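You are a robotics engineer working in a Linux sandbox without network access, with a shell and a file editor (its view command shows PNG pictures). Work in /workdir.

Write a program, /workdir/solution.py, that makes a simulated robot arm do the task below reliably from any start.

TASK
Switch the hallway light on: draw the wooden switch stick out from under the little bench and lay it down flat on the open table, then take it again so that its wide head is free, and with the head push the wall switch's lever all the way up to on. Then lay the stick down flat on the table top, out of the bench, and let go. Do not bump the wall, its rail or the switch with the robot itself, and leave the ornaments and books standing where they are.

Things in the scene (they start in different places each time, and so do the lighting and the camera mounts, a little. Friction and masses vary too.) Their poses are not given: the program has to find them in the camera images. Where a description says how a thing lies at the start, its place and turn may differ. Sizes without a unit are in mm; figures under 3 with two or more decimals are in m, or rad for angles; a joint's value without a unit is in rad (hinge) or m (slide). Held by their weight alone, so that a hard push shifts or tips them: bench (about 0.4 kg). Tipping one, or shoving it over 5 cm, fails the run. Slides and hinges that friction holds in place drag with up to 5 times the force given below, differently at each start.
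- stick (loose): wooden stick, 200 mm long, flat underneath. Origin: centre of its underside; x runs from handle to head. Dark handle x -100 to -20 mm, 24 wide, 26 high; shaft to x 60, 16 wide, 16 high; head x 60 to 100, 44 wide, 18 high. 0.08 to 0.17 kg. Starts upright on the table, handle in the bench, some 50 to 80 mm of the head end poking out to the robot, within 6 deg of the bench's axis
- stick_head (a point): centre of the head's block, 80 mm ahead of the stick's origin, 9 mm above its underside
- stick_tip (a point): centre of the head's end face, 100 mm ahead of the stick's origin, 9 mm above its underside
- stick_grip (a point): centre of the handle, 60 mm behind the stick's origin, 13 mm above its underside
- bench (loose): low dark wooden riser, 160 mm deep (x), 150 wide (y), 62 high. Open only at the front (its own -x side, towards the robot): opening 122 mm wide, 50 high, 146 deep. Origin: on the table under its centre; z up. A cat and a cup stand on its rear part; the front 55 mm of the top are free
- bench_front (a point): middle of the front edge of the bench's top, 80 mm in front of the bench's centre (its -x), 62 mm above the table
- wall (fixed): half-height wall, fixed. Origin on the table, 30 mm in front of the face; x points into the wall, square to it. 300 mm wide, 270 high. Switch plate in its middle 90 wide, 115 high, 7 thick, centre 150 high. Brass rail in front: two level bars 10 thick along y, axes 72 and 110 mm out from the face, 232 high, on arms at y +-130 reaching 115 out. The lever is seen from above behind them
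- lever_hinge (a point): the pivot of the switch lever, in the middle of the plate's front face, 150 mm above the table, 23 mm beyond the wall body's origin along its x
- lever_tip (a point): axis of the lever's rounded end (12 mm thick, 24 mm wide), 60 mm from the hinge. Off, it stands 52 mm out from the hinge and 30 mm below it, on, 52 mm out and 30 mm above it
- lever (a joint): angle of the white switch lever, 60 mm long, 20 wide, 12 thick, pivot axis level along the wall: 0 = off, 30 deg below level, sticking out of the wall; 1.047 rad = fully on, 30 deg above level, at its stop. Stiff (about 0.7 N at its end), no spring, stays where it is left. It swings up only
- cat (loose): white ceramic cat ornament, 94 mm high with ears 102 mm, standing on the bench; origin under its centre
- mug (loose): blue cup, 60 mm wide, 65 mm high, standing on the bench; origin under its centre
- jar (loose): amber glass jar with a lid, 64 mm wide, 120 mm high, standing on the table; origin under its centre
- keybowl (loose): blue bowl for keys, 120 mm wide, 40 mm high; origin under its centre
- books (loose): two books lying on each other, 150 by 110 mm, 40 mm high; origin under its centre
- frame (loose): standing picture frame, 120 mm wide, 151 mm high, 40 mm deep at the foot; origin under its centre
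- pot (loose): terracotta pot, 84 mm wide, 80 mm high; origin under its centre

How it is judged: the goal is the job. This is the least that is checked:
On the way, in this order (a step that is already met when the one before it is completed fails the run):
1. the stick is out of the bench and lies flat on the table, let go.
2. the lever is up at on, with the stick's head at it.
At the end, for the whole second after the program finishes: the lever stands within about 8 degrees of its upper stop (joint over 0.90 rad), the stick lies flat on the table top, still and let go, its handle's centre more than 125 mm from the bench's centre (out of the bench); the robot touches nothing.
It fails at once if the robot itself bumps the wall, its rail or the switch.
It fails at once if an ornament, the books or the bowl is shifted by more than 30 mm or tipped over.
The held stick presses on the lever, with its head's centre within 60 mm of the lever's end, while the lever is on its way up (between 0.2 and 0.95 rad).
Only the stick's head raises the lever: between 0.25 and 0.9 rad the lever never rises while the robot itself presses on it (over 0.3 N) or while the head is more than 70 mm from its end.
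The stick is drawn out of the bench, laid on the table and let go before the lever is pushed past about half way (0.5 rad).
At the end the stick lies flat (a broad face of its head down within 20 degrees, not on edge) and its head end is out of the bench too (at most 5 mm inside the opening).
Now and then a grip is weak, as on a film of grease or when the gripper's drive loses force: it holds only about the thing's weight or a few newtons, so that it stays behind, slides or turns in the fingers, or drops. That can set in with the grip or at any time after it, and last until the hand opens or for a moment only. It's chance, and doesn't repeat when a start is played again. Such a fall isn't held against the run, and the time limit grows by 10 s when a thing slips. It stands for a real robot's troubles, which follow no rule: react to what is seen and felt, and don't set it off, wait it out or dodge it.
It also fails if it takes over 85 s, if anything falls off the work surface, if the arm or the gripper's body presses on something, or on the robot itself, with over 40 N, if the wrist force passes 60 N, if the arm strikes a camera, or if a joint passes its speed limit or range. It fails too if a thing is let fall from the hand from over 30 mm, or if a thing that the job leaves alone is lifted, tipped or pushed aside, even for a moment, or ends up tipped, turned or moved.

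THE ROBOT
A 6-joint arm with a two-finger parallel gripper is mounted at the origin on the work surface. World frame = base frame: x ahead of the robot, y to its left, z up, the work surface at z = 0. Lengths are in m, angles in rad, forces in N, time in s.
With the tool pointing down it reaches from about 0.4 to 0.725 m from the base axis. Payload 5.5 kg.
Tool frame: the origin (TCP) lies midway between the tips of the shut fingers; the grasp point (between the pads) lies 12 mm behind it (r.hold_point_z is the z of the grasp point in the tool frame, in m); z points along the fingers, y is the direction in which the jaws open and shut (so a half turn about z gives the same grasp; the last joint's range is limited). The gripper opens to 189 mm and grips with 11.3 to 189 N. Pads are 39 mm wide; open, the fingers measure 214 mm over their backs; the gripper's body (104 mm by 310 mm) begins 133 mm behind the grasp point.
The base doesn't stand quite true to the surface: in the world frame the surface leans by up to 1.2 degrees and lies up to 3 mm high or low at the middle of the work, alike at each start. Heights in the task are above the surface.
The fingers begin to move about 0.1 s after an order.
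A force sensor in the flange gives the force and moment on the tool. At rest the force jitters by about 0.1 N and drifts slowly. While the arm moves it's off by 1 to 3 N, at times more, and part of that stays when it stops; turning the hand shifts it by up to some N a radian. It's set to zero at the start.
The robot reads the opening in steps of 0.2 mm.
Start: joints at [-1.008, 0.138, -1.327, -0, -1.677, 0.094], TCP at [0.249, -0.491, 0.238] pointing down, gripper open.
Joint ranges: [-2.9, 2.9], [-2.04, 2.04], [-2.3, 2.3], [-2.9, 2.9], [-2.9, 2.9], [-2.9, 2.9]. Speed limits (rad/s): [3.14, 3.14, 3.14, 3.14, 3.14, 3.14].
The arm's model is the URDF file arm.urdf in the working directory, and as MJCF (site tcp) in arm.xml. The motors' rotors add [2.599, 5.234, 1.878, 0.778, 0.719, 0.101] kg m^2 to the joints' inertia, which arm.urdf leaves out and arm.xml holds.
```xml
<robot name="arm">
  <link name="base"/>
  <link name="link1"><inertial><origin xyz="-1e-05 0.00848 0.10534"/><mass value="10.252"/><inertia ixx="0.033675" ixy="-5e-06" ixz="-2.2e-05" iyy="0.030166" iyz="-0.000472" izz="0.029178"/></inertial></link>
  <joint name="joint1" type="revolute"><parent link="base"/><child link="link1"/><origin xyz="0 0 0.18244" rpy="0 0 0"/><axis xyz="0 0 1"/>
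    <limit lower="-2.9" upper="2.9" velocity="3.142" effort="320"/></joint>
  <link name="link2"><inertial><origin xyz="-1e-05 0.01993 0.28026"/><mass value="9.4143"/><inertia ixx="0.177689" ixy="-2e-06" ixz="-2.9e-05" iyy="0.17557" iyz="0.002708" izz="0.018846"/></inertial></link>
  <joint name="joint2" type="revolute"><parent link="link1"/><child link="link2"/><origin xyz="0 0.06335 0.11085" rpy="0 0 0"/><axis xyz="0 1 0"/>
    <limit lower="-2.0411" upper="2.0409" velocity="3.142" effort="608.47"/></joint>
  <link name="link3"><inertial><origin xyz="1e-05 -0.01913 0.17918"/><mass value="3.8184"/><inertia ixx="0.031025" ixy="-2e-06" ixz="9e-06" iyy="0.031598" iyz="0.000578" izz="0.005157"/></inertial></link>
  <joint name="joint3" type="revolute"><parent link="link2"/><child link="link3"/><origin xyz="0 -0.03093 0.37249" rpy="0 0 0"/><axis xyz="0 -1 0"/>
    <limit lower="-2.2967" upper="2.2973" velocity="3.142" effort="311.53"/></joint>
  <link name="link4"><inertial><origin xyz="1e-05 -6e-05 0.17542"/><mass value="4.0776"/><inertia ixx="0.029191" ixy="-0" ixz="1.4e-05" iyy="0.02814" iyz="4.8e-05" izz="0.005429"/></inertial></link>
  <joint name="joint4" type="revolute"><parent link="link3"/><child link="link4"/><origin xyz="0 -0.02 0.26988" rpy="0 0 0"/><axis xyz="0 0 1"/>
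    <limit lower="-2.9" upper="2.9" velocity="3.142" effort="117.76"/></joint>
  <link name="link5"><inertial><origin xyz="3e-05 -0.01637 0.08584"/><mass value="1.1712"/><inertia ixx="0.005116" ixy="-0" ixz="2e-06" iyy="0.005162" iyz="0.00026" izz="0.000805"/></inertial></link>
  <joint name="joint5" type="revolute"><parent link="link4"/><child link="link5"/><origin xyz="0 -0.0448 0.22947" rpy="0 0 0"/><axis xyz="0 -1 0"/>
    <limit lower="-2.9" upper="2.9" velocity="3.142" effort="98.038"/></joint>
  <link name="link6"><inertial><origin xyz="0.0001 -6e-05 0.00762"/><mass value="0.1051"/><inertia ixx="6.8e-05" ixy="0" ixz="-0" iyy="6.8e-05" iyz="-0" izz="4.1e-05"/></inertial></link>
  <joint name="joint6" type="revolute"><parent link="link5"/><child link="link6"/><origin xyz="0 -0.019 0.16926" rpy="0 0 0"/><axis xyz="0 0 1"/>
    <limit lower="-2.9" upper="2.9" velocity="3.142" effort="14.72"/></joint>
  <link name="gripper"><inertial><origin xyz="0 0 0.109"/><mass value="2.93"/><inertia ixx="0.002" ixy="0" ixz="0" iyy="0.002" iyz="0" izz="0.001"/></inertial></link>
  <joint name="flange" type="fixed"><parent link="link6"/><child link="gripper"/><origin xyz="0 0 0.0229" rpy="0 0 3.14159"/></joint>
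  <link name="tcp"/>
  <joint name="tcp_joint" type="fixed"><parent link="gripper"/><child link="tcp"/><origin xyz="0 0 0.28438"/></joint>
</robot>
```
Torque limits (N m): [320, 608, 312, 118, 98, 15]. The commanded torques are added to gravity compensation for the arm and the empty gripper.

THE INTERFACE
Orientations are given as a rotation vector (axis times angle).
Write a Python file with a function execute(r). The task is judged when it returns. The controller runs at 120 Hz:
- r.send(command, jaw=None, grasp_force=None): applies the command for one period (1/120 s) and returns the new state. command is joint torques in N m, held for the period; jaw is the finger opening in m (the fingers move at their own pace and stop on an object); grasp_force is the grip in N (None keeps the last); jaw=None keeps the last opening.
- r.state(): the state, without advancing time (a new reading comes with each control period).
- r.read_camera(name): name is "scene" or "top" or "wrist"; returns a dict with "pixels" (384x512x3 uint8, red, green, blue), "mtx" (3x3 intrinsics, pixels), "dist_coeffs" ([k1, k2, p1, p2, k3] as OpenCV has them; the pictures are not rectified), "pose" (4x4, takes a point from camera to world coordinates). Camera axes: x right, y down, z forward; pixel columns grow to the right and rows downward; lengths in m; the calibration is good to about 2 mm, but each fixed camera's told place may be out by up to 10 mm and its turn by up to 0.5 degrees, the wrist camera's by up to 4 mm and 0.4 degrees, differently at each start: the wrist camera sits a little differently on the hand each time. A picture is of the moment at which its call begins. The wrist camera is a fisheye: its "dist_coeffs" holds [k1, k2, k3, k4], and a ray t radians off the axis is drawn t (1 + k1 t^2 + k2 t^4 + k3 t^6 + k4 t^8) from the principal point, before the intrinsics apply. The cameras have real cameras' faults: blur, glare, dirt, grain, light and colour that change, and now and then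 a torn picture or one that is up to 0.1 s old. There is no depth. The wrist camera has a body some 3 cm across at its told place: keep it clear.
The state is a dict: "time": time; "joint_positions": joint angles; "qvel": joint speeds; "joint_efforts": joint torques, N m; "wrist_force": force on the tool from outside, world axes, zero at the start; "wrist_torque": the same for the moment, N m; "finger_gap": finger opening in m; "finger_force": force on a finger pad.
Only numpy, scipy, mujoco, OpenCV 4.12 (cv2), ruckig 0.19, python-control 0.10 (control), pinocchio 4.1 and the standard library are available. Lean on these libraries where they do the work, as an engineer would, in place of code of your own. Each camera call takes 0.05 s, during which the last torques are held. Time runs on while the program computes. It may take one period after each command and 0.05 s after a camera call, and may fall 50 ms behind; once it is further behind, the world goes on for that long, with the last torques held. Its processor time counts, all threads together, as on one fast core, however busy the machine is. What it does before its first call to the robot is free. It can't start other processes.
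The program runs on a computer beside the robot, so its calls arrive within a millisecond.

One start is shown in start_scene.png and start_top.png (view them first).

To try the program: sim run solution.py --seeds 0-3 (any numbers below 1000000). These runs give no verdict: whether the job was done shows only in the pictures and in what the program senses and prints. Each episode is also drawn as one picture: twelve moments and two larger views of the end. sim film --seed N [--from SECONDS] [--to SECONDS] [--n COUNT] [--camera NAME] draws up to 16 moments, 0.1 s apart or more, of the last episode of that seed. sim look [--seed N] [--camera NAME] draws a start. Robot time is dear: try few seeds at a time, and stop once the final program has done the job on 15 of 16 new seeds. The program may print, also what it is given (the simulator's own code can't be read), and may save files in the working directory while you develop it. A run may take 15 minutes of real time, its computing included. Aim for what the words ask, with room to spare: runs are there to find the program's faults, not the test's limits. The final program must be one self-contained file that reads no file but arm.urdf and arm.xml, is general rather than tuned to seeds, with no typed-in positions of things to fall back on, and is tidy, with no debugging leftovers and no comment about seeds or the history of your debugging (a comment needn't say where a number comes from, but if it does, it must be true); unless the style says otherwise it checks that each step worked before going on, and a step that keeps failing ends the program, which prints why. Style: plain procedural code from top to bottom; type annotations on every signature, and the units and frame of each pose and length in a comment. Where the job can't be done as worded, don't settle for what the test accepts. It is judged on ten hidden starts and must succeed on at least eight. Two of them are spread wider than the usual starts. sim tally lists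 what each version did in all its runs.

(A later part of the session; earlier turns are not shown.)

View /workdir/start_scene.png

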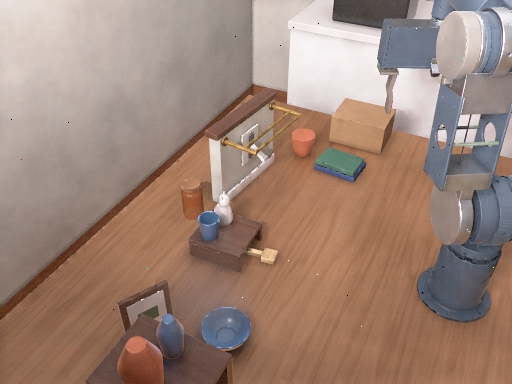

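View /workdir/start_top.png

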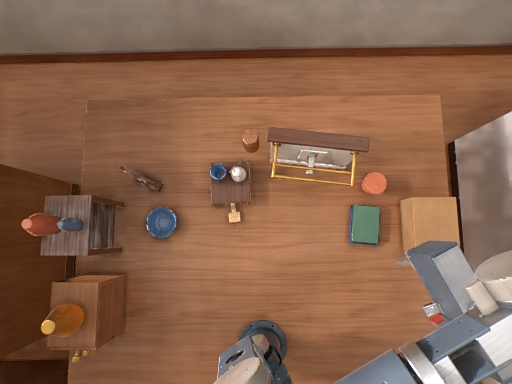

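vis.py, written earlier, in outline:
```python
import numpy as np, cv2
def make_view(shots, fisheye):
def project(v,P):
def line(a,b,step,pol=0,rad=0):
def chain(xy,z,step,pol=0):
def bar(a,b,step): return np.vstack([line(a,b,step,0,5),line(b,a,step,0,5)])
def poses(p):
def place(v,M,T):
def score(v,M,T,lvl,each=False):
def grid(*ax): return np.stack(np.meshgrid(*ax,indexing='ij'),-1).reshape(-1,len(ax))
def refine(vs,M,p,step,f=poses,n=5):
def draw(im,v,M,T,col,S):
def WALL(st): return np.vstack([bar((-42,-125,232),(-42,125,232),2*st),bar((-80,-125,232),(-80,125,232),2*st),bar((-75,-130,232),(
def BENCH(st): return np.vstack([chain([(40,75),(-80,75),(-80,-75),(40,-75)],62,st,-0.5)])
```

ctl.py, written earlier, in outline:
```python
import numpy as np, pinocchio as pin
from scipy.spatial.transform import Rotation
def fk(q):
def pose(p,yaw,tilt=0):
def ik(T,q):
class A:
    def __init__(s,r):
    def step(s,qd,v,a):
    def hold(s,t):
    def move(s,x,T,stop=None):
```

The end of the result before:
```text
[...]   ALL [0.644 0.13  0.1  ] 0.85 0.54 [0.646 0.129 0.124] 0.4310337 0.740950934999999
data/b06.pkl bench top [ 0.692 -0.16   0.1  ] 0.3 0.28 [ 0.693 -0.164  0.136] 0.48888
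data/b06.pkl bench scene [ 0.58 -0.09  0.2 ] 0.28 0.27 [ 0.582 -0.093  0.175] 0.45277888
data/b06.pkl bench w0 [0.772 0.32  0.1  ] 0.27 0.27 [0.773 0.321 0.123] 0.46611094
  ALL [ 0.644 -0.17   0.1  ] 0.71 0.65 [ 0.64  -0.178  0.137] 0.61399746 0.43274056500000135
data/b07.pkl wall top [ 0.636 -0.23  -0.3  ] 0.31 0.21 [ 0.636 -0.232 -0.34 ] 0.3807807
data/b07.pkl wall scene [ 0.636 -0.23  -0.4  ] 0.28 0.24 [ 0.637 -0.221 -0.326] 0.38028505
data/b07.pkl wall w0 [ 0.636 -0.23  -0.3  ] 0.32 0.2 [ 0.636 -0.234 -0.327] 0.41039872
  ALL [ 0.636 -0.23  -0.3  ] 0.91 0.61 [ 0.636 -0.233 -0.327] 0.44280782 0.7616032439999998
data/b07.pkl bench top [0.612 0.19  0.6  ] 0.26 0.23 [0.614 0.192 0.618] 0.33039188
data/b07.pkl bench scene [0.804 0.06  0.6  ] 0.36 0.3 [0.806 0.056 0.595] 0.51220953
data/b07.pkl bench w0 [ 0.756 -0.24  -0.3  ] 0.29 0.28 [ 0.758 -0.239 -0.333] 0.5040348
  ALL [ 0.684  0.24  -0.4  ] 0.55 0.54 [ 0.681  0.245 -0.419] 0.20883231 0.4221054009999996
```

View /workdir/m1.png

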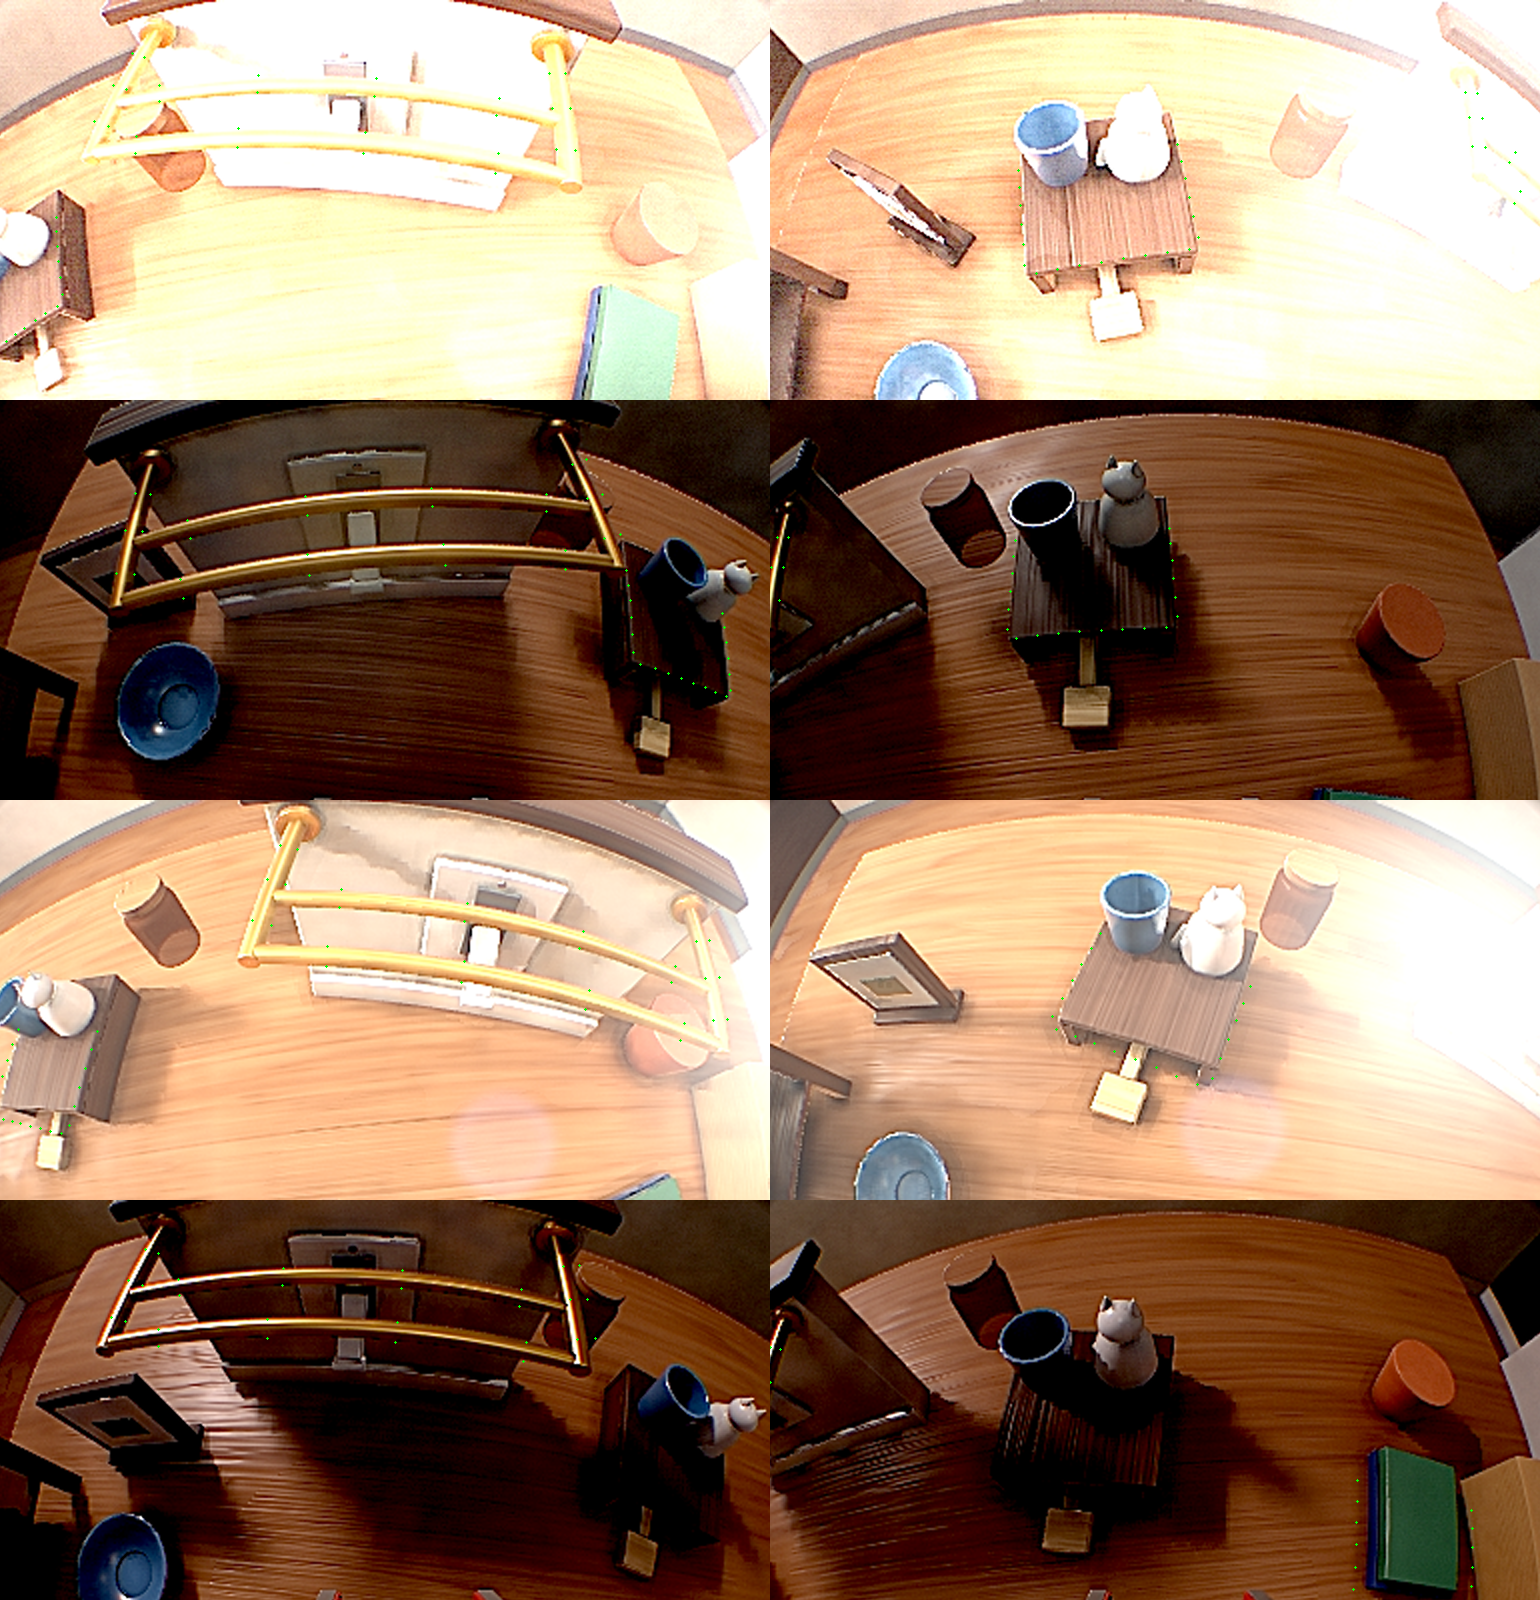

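```bash
cd /workdir; cat >> vis.py <<'E'
def BENCH2(st): return np.vstack([chain([(60,75),(-80,75)],62,st,-0.3),chain([(-80,-75),(60,-75)],62,st,-0.3),chain([(-80,75),(-80,-75)],62,st,0),chain([(-80,61),(-80,-61)],50,2*st,0),
   chain([(-80,75),(-80,61)],0,st/2,-.5),chain([(-80,-61),(-80,-75)],0,st/2,-.5)]+[line((-80,y,0),(-80,y,50),st) for y in (-75,-61,61,75)])
E
cat > t2.py <<'E'
from vis import *
import pickle,glob,time,sys
from scipy.ndimage import maximum_filter
np.set_printoptions(precision=3,suppress=True)
rows=[]
def H(st):
    M=HEAD(st); M[:,0]-=.08; return M
for f in sorted(glob.glob('data/b*')):
    D=pickle.load(open(f,'rb')); V={k:make_view(D[k],k[0]=='w') for k in D if k!='log'}
    ax=np.arange(.4,.72,.005),np.arange(-.45,.45,.005),np.pi+np.arange(-.6,.61,.2); G=grid(*ax); sh=[len(a) for a in ax]; T=poses(G)
    M=H(10);t=time.process_time(); tot=0
    for k in ['top','scene','w0']:
        s=score(V[k],M,T,1); i=s.argmax(); far=np.linalg.norm(G[:,:2]-G[i,:2],axis=1)>.03
        print(f,k,G[i],s[i].round(2),s[far].max().round(2))
        tot=tot+(s if k=='w0' else maximum_filter(s.reshape(sh),(7,7,1)).ravel())
    i=tot.argmax(); far=np.linalg.norm(G[:,:2]-G[i,:2],axis=1)>.03
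    k='w1' if G[i,1]>0 else 'w2'
    p,s=refine([V[k]],H(4),G[i],[.004,.004,.08]); 
    print('  ALL',G[i],tot[i].round(2),tot[far].max().round(2),p,s,time.process_time()-t)
    g=grid(np.arange(-.15,-.1,.003),np.arange(-.04,.041,.003),np.arange(-.16,.161,.03)); Tb=poses(p)@poses(g+[0,0,np.pi])
    sb=score(V[k],BENCH2(10),Tb,1); T0=Tb[sb.argmax()]; b,s2=refine([V[k]],BENCH2(10),[T0[0,3],T0[1,3],np.arctan2(T0[1,0],T0[0,0])],[.002,.002,.02]); print('   bench',g[sb.argmax()],b,s2)
    im=cv2.resize((255*(V[k]['img']/255)**.6).astype(np.uint8),None,fx=3,fy=3,interpolation=cv2.INTER_CUBIC)
    draw(im,V[k],H(4),poses(p),(0,255,0),3);draw(im,V[k],BENCH2(10),poses(b),(0,255,0),3)
    u=int(project(V[k],np.array([p[0],p[1],0]))[0]*3); rows.append(im[130:630,u-200:u+200])
cv2.imwrite('m1.png',np.vstack([np.hstack(rows[:4]),np.hstack(rows[4:])])[...,::-1])
E
export OMP_NUM_THREADS=1 OPENBLAS_NUM_THREADS=1; python3 t2.py
```

View /workdir/m1.png

```text
data/b00.pkl top [0.53  0.23  3.342] 0.48 0.4
data/b00.pkl scene [0.51  0.23  3.342] 0.52 0.42
data/b00.pkl w0 [0.52  0.225 3.342] 0.45 0.34
  ALL [0.52  0.225 3.342] 1.45 0.91 [0.52  0.225 3.448] 0.9971574 0.546148887
   bench [-0.117  0.011 -0.07 ] [0.635 0.248 0.236] 0.4501661
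data/b01.pkl top [ 0.54  -0.095  2.942] 0.59 0.42
data/b01.pkl scene [ 0.545 -0.09   2.942] 0.63 0.52
data/b01.pkl w0 [ 0.54  -0.105  2.942] 0.71 0.39
  ALL [ 0.54  -0.105  2.942] 1.93 1.15 [ 0.542 -0.108  3.032] 1.1906995 0.560724486
   bench [-0.135  0.005  0.05 ] [ 0.676 -0.126 -0.057] 0.35544586
data/b02.pkl top [0.55  0.23  2.942] 0.59 0.4
data/b02.pkl scene [0.53  0.25  2.942] 0.69 0.37
data/b02.pkl w0 [0.54  0.22  2.942] 0.65 0.38
  ALL [0.54  0.22  2.942] 1.36 1.1 [0.538 0.223 2.906] 1.1541637 0.551842175
   bench [-0.123  0.002  0.02 ] [ 0.656  0.191 -0.206] 0.3378172
data/b03.pkl top [ 0.515 -0.085  2.942] 0.58 0.42
data/b03.pkl scene [ 0.525 -0.085  2.942] 0.62 0.38
data/b03.pkl w0 [ 0.52  -0.085  2.942] 0.59 0.36
  ALL [ 0.52  -0.085  2.942] 1.79 1.0 [ 0.521 -0.088  2.928] 0.9722652 0.5456206529999998
   bench [-0.111  0.011  0.14 ] [ 0.625 -0.124 -0.068] 0.16529877
data/b04.pkl top [ 0.525 -0.205  3.142] 0.62 0.45
data/b04.pkl scene [ 0.54  -0.195  3.142] 0.62 0.32
data/b04.pkl w0 [ 0.525 -0.205  3.342] 0.58 0.37
  ALL [ 0.525 -0.205  3.342] 1.8 0.96 [ 0.524 -0.206  3.249] 1.1504865 0.5543726499999999
   bench [-0.135  0.014 -0.1  ] [ 0.66  -0.204  0.004] 0.39640445
data/b05.pkl top [0.56  0.155 2.942] 0.64 0.42
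data/b05.pkl scene [0.565 0.155 2.942] 0.65 0.34
data/b05.pkl w0 [0.555 0.155 2.942] 0.64 0.31
  ALL [0.555 0.155 2.942] 1.93 1.21 [0.556 0.157 2.966] 1.0922406 0.5378216580000004
   bench [-0.126 -0.013  0.08 ] [ 0.682  0.147 -0.1  ] 0.54197556
data/b06.pkl top [ 0.525 -0.2    3.342] 0.55 0.35
data/b06.pkl scene [ 0.51  -0.185  3.342] 0.52 0.37
data/b06.pkl w0 [ 0.515 -0.205  3.342] 0.65 0.35
  ALL [ 0.515 -0.205  3.342] 1.66 0.9 [ 0.515 -0.206  3.3  ] 1.1809746 0.6165936719999996
   bench [-0.132 -0.007 -0.04 ] [ 0.644 -0.178  0.128] 0.5681858
data/b07.pkl top [0.485 0.265 3.142] 0.5 0.37
data/b07.pkl scene [0.49  0.275 3.142] 0.57 0.39
data/b07.pkl w0 [0.495 0.26  3.142] 0.51 0.39
  ALL [0.495 0.26  3.142] 1.59 0.96 [0.495 0.262 3.112] 1.0101703 0.5975913449999997
   bench [-0.12  -0.001 -0.04 ] [ 0.618  0.262 -0.025] 0.34035316
```

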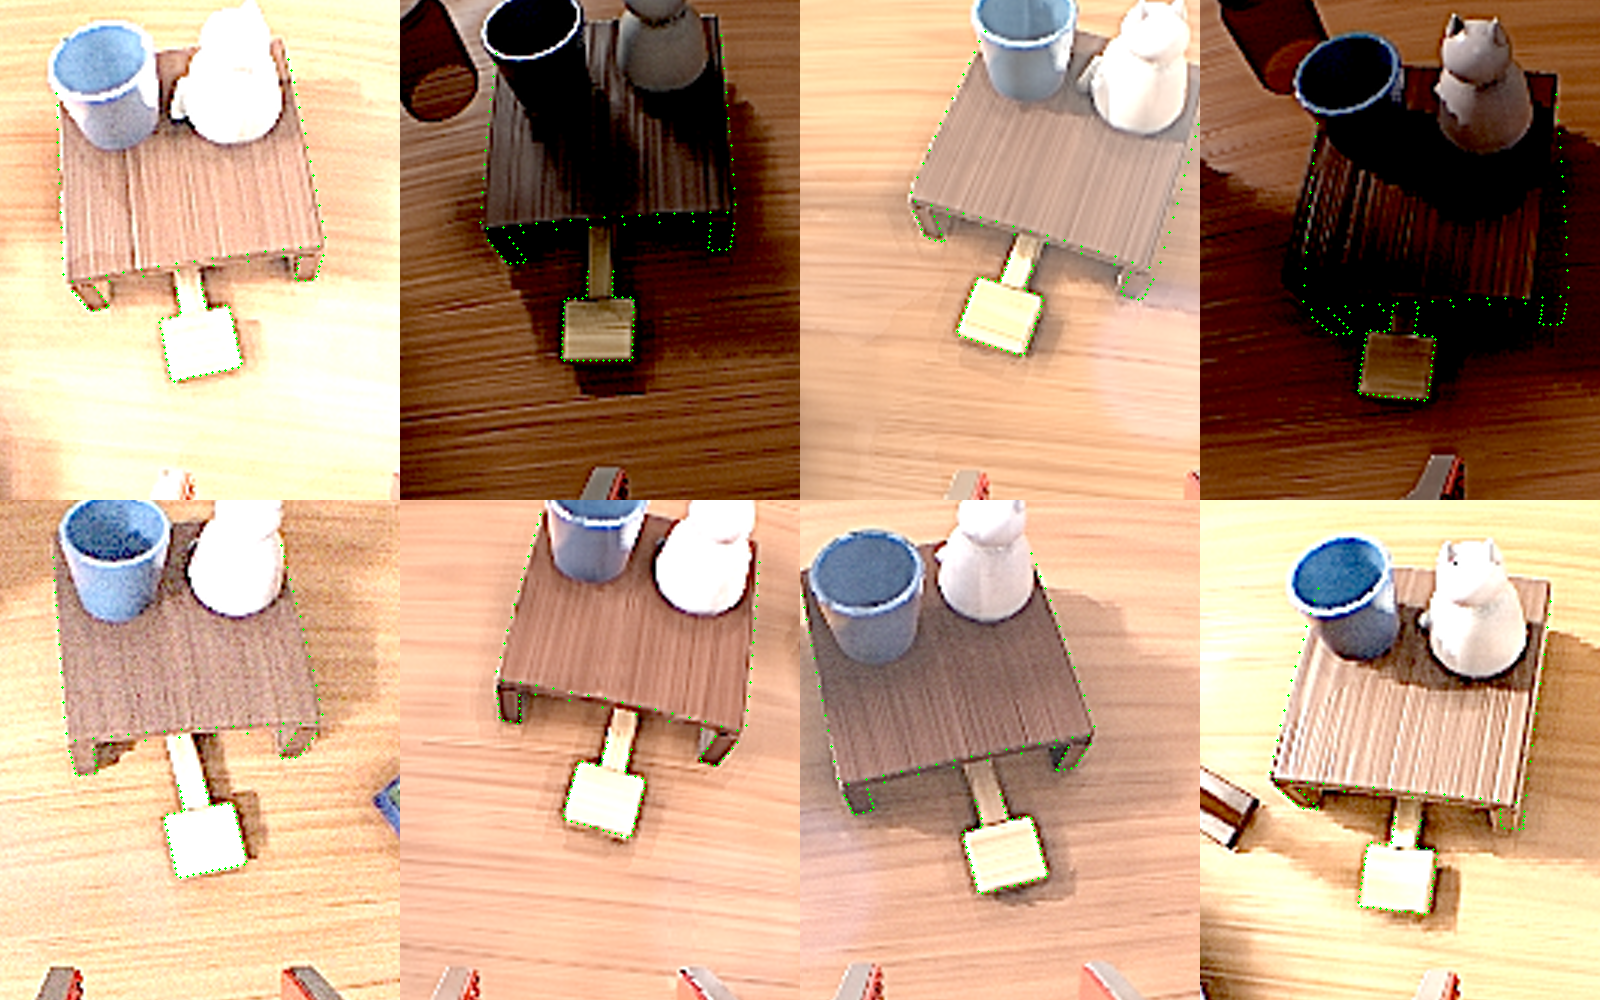

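```bash
cd /workdir; export OMP_NUM_THREADS=1 OPENBLAS_NUM_THREADS=1; mkdir -p tops; for s in $(seq 12 71); do p=$(sim look --seed $s --camera top | sed 's/picture: //'); mv $p tops/$s.png; done; cat > t3.py <<'E'
from vis import *
import pickle,glob
np.set_printoptions(precision=3,suppress=True)
for f in sorted(glob.glob('data/b*'))[:4]:
    c=pickle.load(open(f,'rb'))['top'][0]; print(c['pose'][:3,2:].T.ravel(),c['mtx'][:2].ravel())
def H(st):
    M=HEAD(st); M[:,0]-=.08; return M
R=[]
for s in range(12,72):
    c['pixels']=cv2.imread(f'tops/{s}.png')[...,::-1]; v=make_view([c],False)
    G=grid(np.arange(.5,.8,.008),np.arange(-.45,.45,.01),np.arange(-.6,.61,.1)); w,sw=refine([v],WALL(20),G[score(v,WALL(30),poses(G),1).argmax()],[.004,.004,.03])
    G=grid(np.arange(.4,.72,.005),np.arange(-.4,.4,.005),np.pi+np.arange(-.6,.61,.2)); h,sh=refine([v],H(5),G[score(v,H(10),poses(G),1).argmax()],[.003,.003,.06]); h[2]-=np.pi
    C=np.linalg.inv(poses(h)[0])@poses(w)[0]@np.array([-.085,.135*np.sign(h[1]-w[1]),0,1])
    cl=np.linalg.norm(np.maximum(np.abs(C[:2])-[.052,.155],0))
    print(s,w,round(sw,2),h,round(sh,2),'r',np.hypot(*h[:2]).round(3),'rail',C[:2],cl.round(3)); R.append((cl,s))
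R.sort(); a=[cv2.resize(cv2.imread(f'tops/{s}.png')[90:290,90:430],None,fx=1.5,fy=1.5) for _,s in R[:12]]; print(R[:12])
cv2.imwrite('m1.png',np.vstack([np.hstack(a[i:i+3]) for i in range(0,12,3)]))
E
python3 t3.py
```

View /workdir/m1.png

```text
[ 0.143 -0.007 -0.99   0.422 -0.013  1.24 ] [313.576   0.    259.348   0.    313.208 194.332]
[ 0.152 -0.001 -0.988  0.4   -0.001  1.258] [313.576   0.    259.348   0.    313.208 194.332]
[ 0.149 -0.028 -0.988  0.415  0.014  1.267] [313.576   0.    259.348   0.    313.208 194.332]
[ 0.139 -0.024 -0.99   0.412  0.01   1.248] [313.576   0.    259.348   0.    313.208 194.332]
12 [0.636 0.223 0.024] 0.45 [ 0.549 -0.122 -0.237] 1.0 r 0.562 rail [-0.044  0.203] 0.048
13 [ 0.662  0.22  -0.156] 0.38 [ 0.58  -0.11  -0.156] 1.03 r 0.59 rail [-0.055  0.204] 0.049
14 [0.675 0.184 0.123] 0.44 [ 0.536 -0.238  0.032] 1.08 r 0.586 rail [0.08  0.275] 0.123
15 [ 0.646 -0.208 -0.29 ] 0.46 [ 0.554  0.101 -0.121] 0.99 r 0.563 rail [ 0.068 -0.148] 0.016
16 [ 0.647 -0.172 -0.111] 0.48 [0.545 0.107 0.147] 0.83 r 0.555 rail [ 0.013 -0.139] 0.0
17 [ 0.686 -0.198 -0.057] 0.4 [ 0.494  0.13  -0.064] 1.05 r 0.511 rail [ 0.126 -0.18 ] 0.078
18 [ 0.691  0.139 -0.13 ] 0.4 [ 0.493 -0.239 -0.137] 0.97 r 0.548 rail [0.061 0.266] 0.112
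19 [ 0.602  0.237 -0.191] 0.38 [ 0.485 -0.127 -0.145] 0.88 r 0.502 rail [-0.028  0.246] 0.091
20 [ 0.656  0.177 -0.084] 0.44 [ 0.519 -0.228 -0.008] 1.09 r 0.567 rail [0.039 0.278] 0.123
21 [ 0.616 -0.158 -0.197] 0.38 [ 0.512  0.248 -0.154] 0.99 r 0.569 rail [ 0.087 -0.247] 0.098
22 [ 0.666  0.163 -0.049] 0.45 [ 0.504 -0.217  0.182] 1.11 r 0.549 rail [0.114 0.233] 0.1
23 [ 0.661 -0.199 -0.111] 0.36 [ 0.563  0.171 -0.325] 1.03 r 0.588 rail [ 0.1   -0.205] 0.069
24 [0.653 0.201 0.065] 0.37 [ 0.486 -0.23  -0.193] 1.08 r 0.538 rail [0.033 0.303] 0.148
25 [ 0.664 -0.223 -0.002] 0.48 [ 0.542  0.122 -0.032] 1.01 r 0.555 rail [ 0.045 -0.209] 0.054
26 [ 0.601 -0.236  0.089] 0.43 [ 0.534  0.176 -0.018] 1.04 r 0.562 rail [-0.025 -0.285] 0.13
27 [ 0.671 -0.221  0.128] 0.47 [ 0.519  0.2   -0.055] 1.01 r 0.556 rail [ 0.067 -0.295] 0.14
28 [ 0.65  -0.167  0.209] 0.41 [0.545 0.166 0.235] 0.99 r 0.569 rail [-0.056 -0.212] 0.057
29 [ 0.613 -0.243 -0.253] 0.39 [0.527 0.145 0.125] 1.07 r 0.546 rail [ 0.008 -0.239] 0.084
30 [ 0.644 -0.229  0.016] 0.43 [ 0.532  0.202 -0.149] 0.97 r 0.569 rail [ 0.07  -0.291] 0.137
31 [ 0.637  0.252 -0.114] 0.4 [ 0.483 -0.18  -0.096] 1.09 r 0.515 rail [0.025 0.311] 0.156
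32 [ 0.677  0.254 -0.041] 0.4 [ 0.552 -0.15   0.148] 1.07 r 0.572 rail [0.074 0.264] 0.111
33 [ 0.653 -0.167  0.03 ] 0.43 [ 0.533  0.132 -0.222] 0.95 r 0.55 rail [ 0.067 -0.156] 0.015
34 [ 0.65  -0.12   0.067] 0.37 [0.516 0.128 0.137] 1.0 r 0.531 rail [ 0.024 -0.124] 0.0
35 [ 0.633 -0.218 -0.2  ] 0.43 [ 0.533  0.194 -0.213] 1.01 r 0.568 rail [ 0.097 -0.248] 0.104
36 [ 0.64  -0.175 -0.04 ] 0.45 [0.551 0.199 0.154] 1.02 r 0.585 rail [-0.026 -0.234] 0.079
37 [ 0.602  0.127 -0.047] 0.35 [ 0.514 -0.137 -0.098] 0.93 r 0.532 rail [-0.016  0.133] 0.0
38 [ 0.649 -0.18   0.068] 0.45 [ 0.534  0.098 -0.085] 0.99 r 0.543 rail [ 0.034 -0.147] 0.0
39 [ 0.644  0.225 -0.027] 0.4 [ 0.502 -0.191 -0.167] 0.9 r 0.537 rail [0.005 0.288] 0.133
40 [ 0.666  0.171 -0.263] 0.39 [ 0.521 -0.238 -0.116] 1.08 r 0.573 rail [-0.007  0.302] 0.147
41 [ 0.662 -0.137  0.234] 0.48 [ 0.547  0.228 -0.022] 1.07 r 0.592 rail [ 0.007 -0.253] 0.098
42 [ 0.647 -0.238 -0.009] 0.5 [0.527 0.227 0.035] 1.05 r 0.574 rail [ 0.025 -0.33 ] 0.175
43 [ 0.627 -0.276  0.096] 0.41 [ 0.536  0.183 -0.149] 1.07 r 0.567 rail [ 0.043 -0.33 ] 0.175
44 [ 0.637 -0.169  0.304] 0.48 [0.516 0.185 0.055] 1.11 r 0.549 rail [-0.015 -0.25 ] 0.095
45 [ 0.666 -0.213  0.137] 0.33 [0.498 0.219 0.195] 0.96 r 0.544 rail [ 0.005 -0.317] 0.162
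46 [ 0.662 -0.256 -0.039] 0.5 [0.588 0.116 0.158] 1.12 r 0.599 rail [-0.042 -0.23 ] 0.075
47 [ 0.675 -0.216 -0.13 ] 0.36 [0.512 0.094 0.169] 1.09 r 0.52 rail [ 0.068 -0.179] 0.028
48 [ 0.63  -0.208  0.088] 0.43 [ 0.506  0.156 -0.017] 1.04 r 0.53 rail [ 0.032 -0.237] 0.082
49 [ 0.613 -0.141  0.186] 0.47 [0.505 0.128 0.166] 0.94 r 0.521 rail [-0.026 -0.149] 0.0
50 [ 0.644 -0.174  0.146] 0.4 [ 0.518  0.208 -0.025] 1.08 r 0.558 rail [ 0.029 -0.259] 0.104
51 [ 0.624  0.152 -0.221] 0.43 [ 0.549 -0.139  0.013] 1.09 r 0.567 rail [-0.036  0.178] 0.023
52 [ 0.666  0.196 -0.235] 0.44 [ 0.534 -0.124 -0.143] 1.1 r 0.548 rail [-0.012  0.209] 0.054
53 [0.64  0.2   0.166] 0.46 [ 0.555 -0.156  0.205] 0.86 r 0.577 rail [0.065 0.2  ] 0.047
54 [0.662 0.15  0.066] 0.37 [ 0.521 -0.195 -0.32 ] 0.98 r 0.556 rail [-0.003  0.215] 0.06
55 [ 0.652  0.199 -0.002] 0.42 [ 0.53  -0.162  0.009] 0.97 r 0.555 rail [0.038 0.225] 0.07
56 [ 0.669 -0.233  0.071] 0.4 [0.546 0.147 0.116] 0.81 r 0.565 rail [-0.    -0.253] 0.098
57 [ 0.644 -0.153 -0.063] 0.44 [0.501 0.087 0.173] 0.98 r 0.509 rail [ 0.049 -0.11 ] 0.0
58 [ 0.625 -0.222  0.067] 0.45 [ 0.541  0.231 -0.256] 0.93 r 0.588 rail [ 0.072 -0.316] 0.162
59 [ 0.656  0.177 -0.038] 0.4 [ 0.517 -0.159  0.041] 1.03 r 0.541 rail [0.057 0.202] 0.047
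60 [0.684 0.221 0.231] 0.39 [ 0.497 -0.263  0.086] 1.04 r 0.562 rail [0.163 0.32 ] 0.199
61 [0.641 0.265 0.23 ] 0.37 [ 0.692 -0.154  0.573] 0.59 r 0.709 rail [0.059 0.281] 0.126
62 [ 0.675  0.187 -0.094] 0.39 [ 0.495 -0.167  0.056] 1.05 r 0.522 rail [0.095 0.223] 0.08
63 [ 0.606  0.127 -0.032] 0.36 [ 0.513 -0.132 -0.219] 1.08 r 0.529 rail [-0.024  0.125] 0.0
64 [ 0.662  0.131 -0.117] 0.42 [ 0.507 -0.263  0.075] 1.09 r 0.571 rail [0.075 0.265] 0.112
65 [ 0.659  0.147 -0.102] 0.33 [ 0.472 -0.168 -0.096] 1.04 r 0.501 rail [0.071 0.197] 0.046
66 [0.669 0.168 0.112] 0.45 [ 0.522 -0.22  -0.144] 1.03 r 0.566 rail [0.042 0.253] 0.098
67 [ 0.614  0.146 -0.165] 0.42 [ 0.507 -0.239 -0.031] 1.16 r 0.561 rail [-0.007  0.266] 0.111
68 [ 0.654 -0.145  0.026] 0.41 [0.472 0.159 0.328] 0.89 r 0.499 rail [ 0.032 -0.192] 0.037
69 [ 0.669 -0.148  0.096] 0.36 [0.537 0.226 0.046] 0.94 r 0.583 rail [ 0.023 -0.249] 0.094
70 [ 0.622 -0.132  0.135] 0.48 [ 0.515  0.163 -0.318] 1.08 r 0.54 rail [ 0.058 -0.163] 0.01
71 [ 0.6   -0.211 -0.067] 0.45 [ 0.477  0.195 -0.115] 1.01 r 0.515 rail [ 0.077 -0.259] 0.107
[(np.float64(0.0), 16), (np.float64(0.0), 34), (np.float64(0.0), 37), (np.float64(0.0), 38), (np.float64(0.0), 49), (np.float64(0.0), 57), (np.float64(0.0), 63), (np.float64(0.010070149341211187), 70), (np.float64(0.014947178156310442), 33), (np.float64(0.015601174116134632), 15), (np.float64(0.022948524802923198), 51), (np.float64(0.028439759712797223), 47)]
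```

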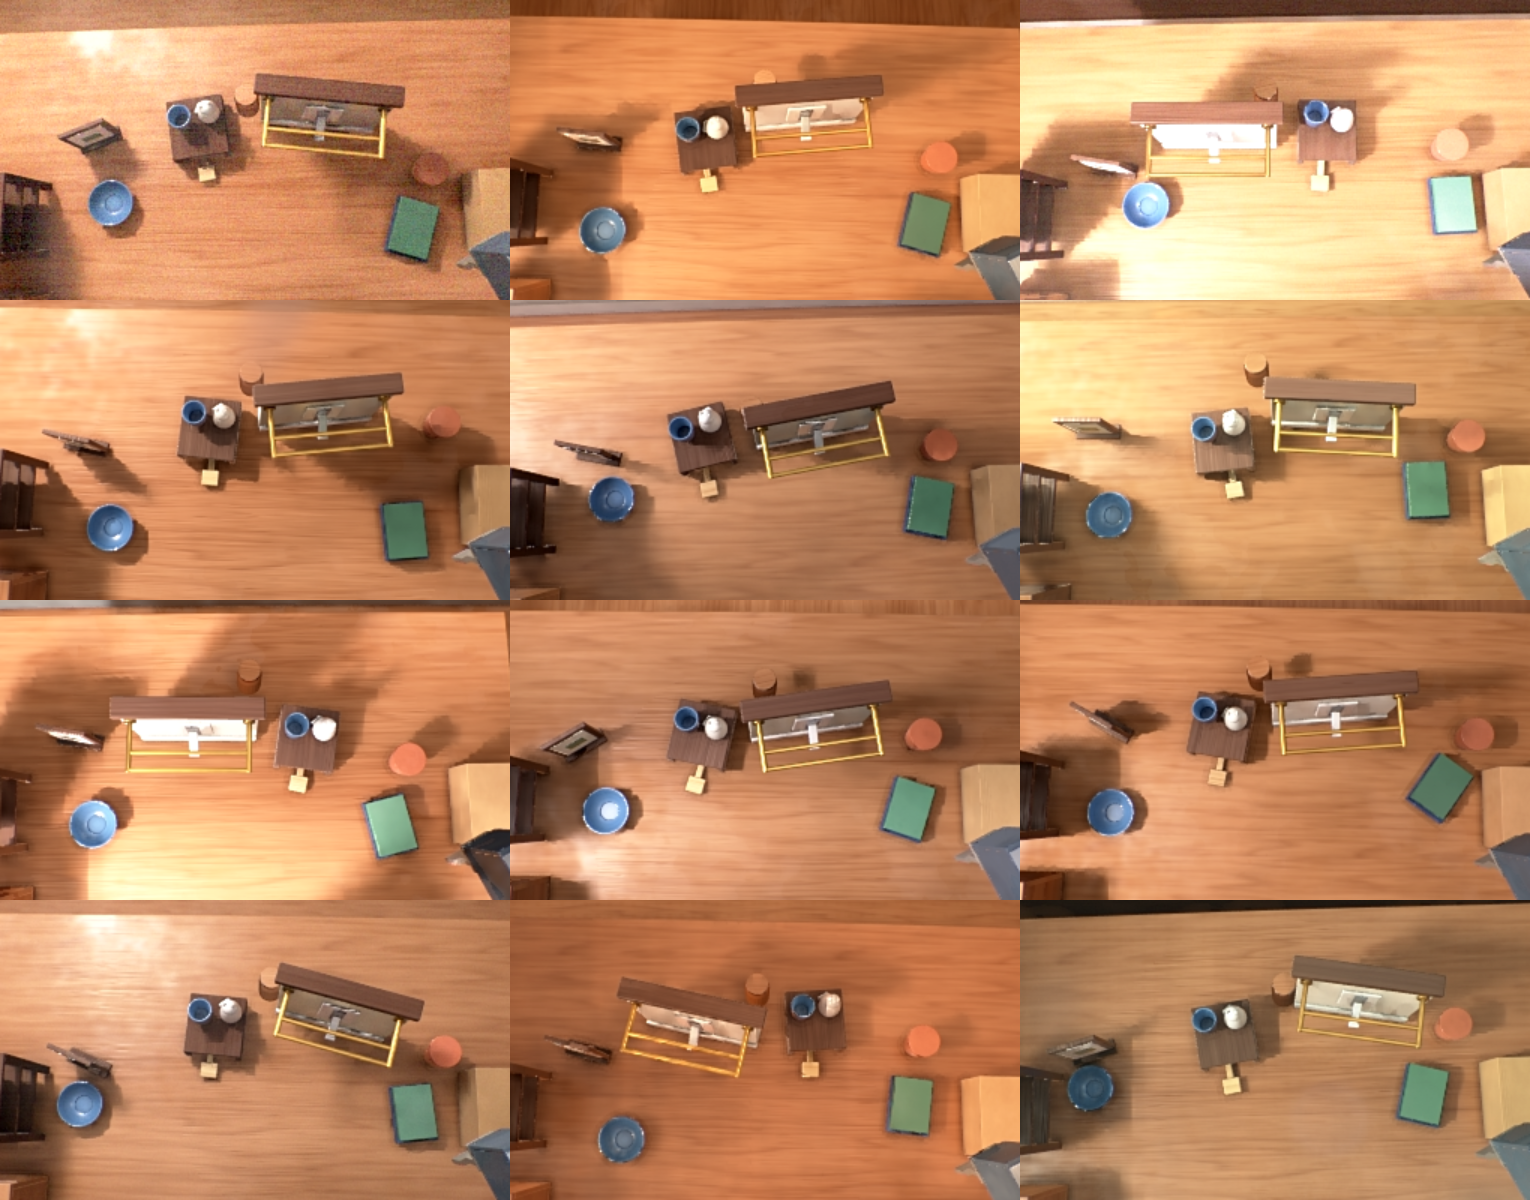

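```bash
cd /workdir; export OMP_NUM_THREADS=1 OPENBLAS_NUM_THREADS=1; cat > t4.py <<'E'
from vis import *
from ctl import fk
import pickle,glob
np.set_printoptions(precision=4,suppress=True,linewidth=150)
for f in sorted(glob.glob('data/b*')):
    D=pickle.load(open(f,'rb')); c=D['top'][0]; L=D['log']; i=np.argmax(np.diff(L[:,0])>.1)
    T=np.linalg.inv(fk(L[i,7:13]))@D['w0'][0]['pose']; print(T[:3,3],T[:3,2],T[:3,0])
BOOK=chain([(-75,-55),(75,-55),(75,55),(-75,55),(-75,-55)],40,20)
BOWL=chain([(60*np.cos(a),60*np.sin(a)) for a in np.linspace(0,2*np.pi,25)],40,50)
R=[]
for s in range(12,72):
    c['pixels']=cv2.imread(f'tops/{s}.png')[...,::-1]; v=make_view([c],False)
    G=grid(np.arange(.25,.65,.008),np.arange(-.55,.55,.008),np.arange(0,3.14,.15)); w,sw=refine([v],BOOK,G[score(v,BOOK,poses(G),1).argmax()],[.004,.004,.03])
    G=grid(np.arange(.25,.65,.005),np.arange(-.55,.55,.005),[0]); h,sh=refine([v],BOWL,G[score(v,BOWL,poses(G),1).argmax()],[.003,.003,0])
    R.append([*w,sw,*h[:2],sh])
R=np.array(R); print(R[np.argsort(-R[:,1])][:12]); print(R[np.argsort(R[:,5])][:8]); print(R.min(0),R.max(0))
E
python3 t4.py
```

```text
[ 0.087  -0.0174 -0.2437] [-0.2385  0.0007  0.9711] [-0.      1.     -0.0008]
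[ 0.087  -0.0174 -0.2436] [-0.2385  0.0007  0.9711] [-0.      1.     -0.0008]
[ 0.087  -0.0174 -0.2436] [-0.2385  0.0007  0.9711] [-0.      1.     -0.0008]
[ 0.087  -0.0174 -0.2436] [-0.2385  0.0007  0.9711] [-0.      1.     -0.0008]
[ 0.087  -0.0174 -0.2436] [-0.2385  0.0007  0.9711] [-0.      1.     -0.0008]
[ 0.087  -0.0174 -0.2436] [-0.2385  0.0007  0.9711] [-0.      1.     -0.0008]
[ 0.087  -0.0174 -0.2436] [-0.2385  0.0007  0.9711] [-0.      1.     -0.0008]
[ 0.087  -0.0174 -0.2437] [-0.2385  0.0007  0.9711] [-0.      1.     -0.0008]
[[ 0.359  -0.2874 -0.0314  0.4986  0.4179  0.414   0.4599]
 [ 0.4765 -0.3238  0.4597  0.5268  0.4567  0.4476  0.506 ]
 [ 0.3655 -0.326   0.4357  0.5615  0.3717  0.4217  0.6123]
 [ 0.473  -0.3278  2.8062  0.5204  0.3931  0.3641  0.5276]
 [ 0.378  -0.3305  0.235   0.5183  0.5067  0.4255  0.4995]
 [ 0.3672 -0.3318  0.3102  0.5786  0.5064  0.437   0.5458]
 [ 0.481  -0.3337  0.1041  0.5422  0.4457  0.4606  0.5082]
 [ 0.385  -0.3373  2.91    0.5527  0.4604  0.3782  0.5489]
 [ 0.4182 -0.3375  0.59    0.4873  0.4093  0.4578  0.5145]
 [ 0.3968 -0.3487  0.2172  0.5349  0.413   0.4231  0.5714]
 [ 0.418  -0.3495  0.0498  0.5574  0.4169  0.3919  0.5393]
 [ 0.4429 -0.3527 -0.0284  0.5055  0.4452  0.412   0.5608]]
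[[ 0.4535 -0.4626  0.0448  0.5569  0.4605  0.339   0.5891]
 [ 0.4624 -0.3684  0.161   0.5191  0.5321  0.3586  0.5632]
 [ 0.473  -0.3278  2.8062  0.5204  0.3931  0.3641  0.5276]
 [ 0.484  -0.4426  0.377   0.5253  0.4238  0.3667  0.5032]
 [ 0.4523 -0.3745  3.0111  0.5536  0.37    0.3719  0.5511]
 [ 0.4314 -0.4068  0.3182  0.5331  0.531   0.3776  0.5546]
 [ 0.385  -0.3373  2.91    0.5527  0.4604  0.3782  0.5489]
 [ 0.3852 -0.3851  0.0691  0.5421  0.3977  0.3791  0.6037]]
[ 0.3573 -0.4689 -0.0567  0.3749  0.37    0.339   0.4523] [ 0.5438 -0.2874  3.0385  0.5876  0.5321  0.4852  0.6194]
```

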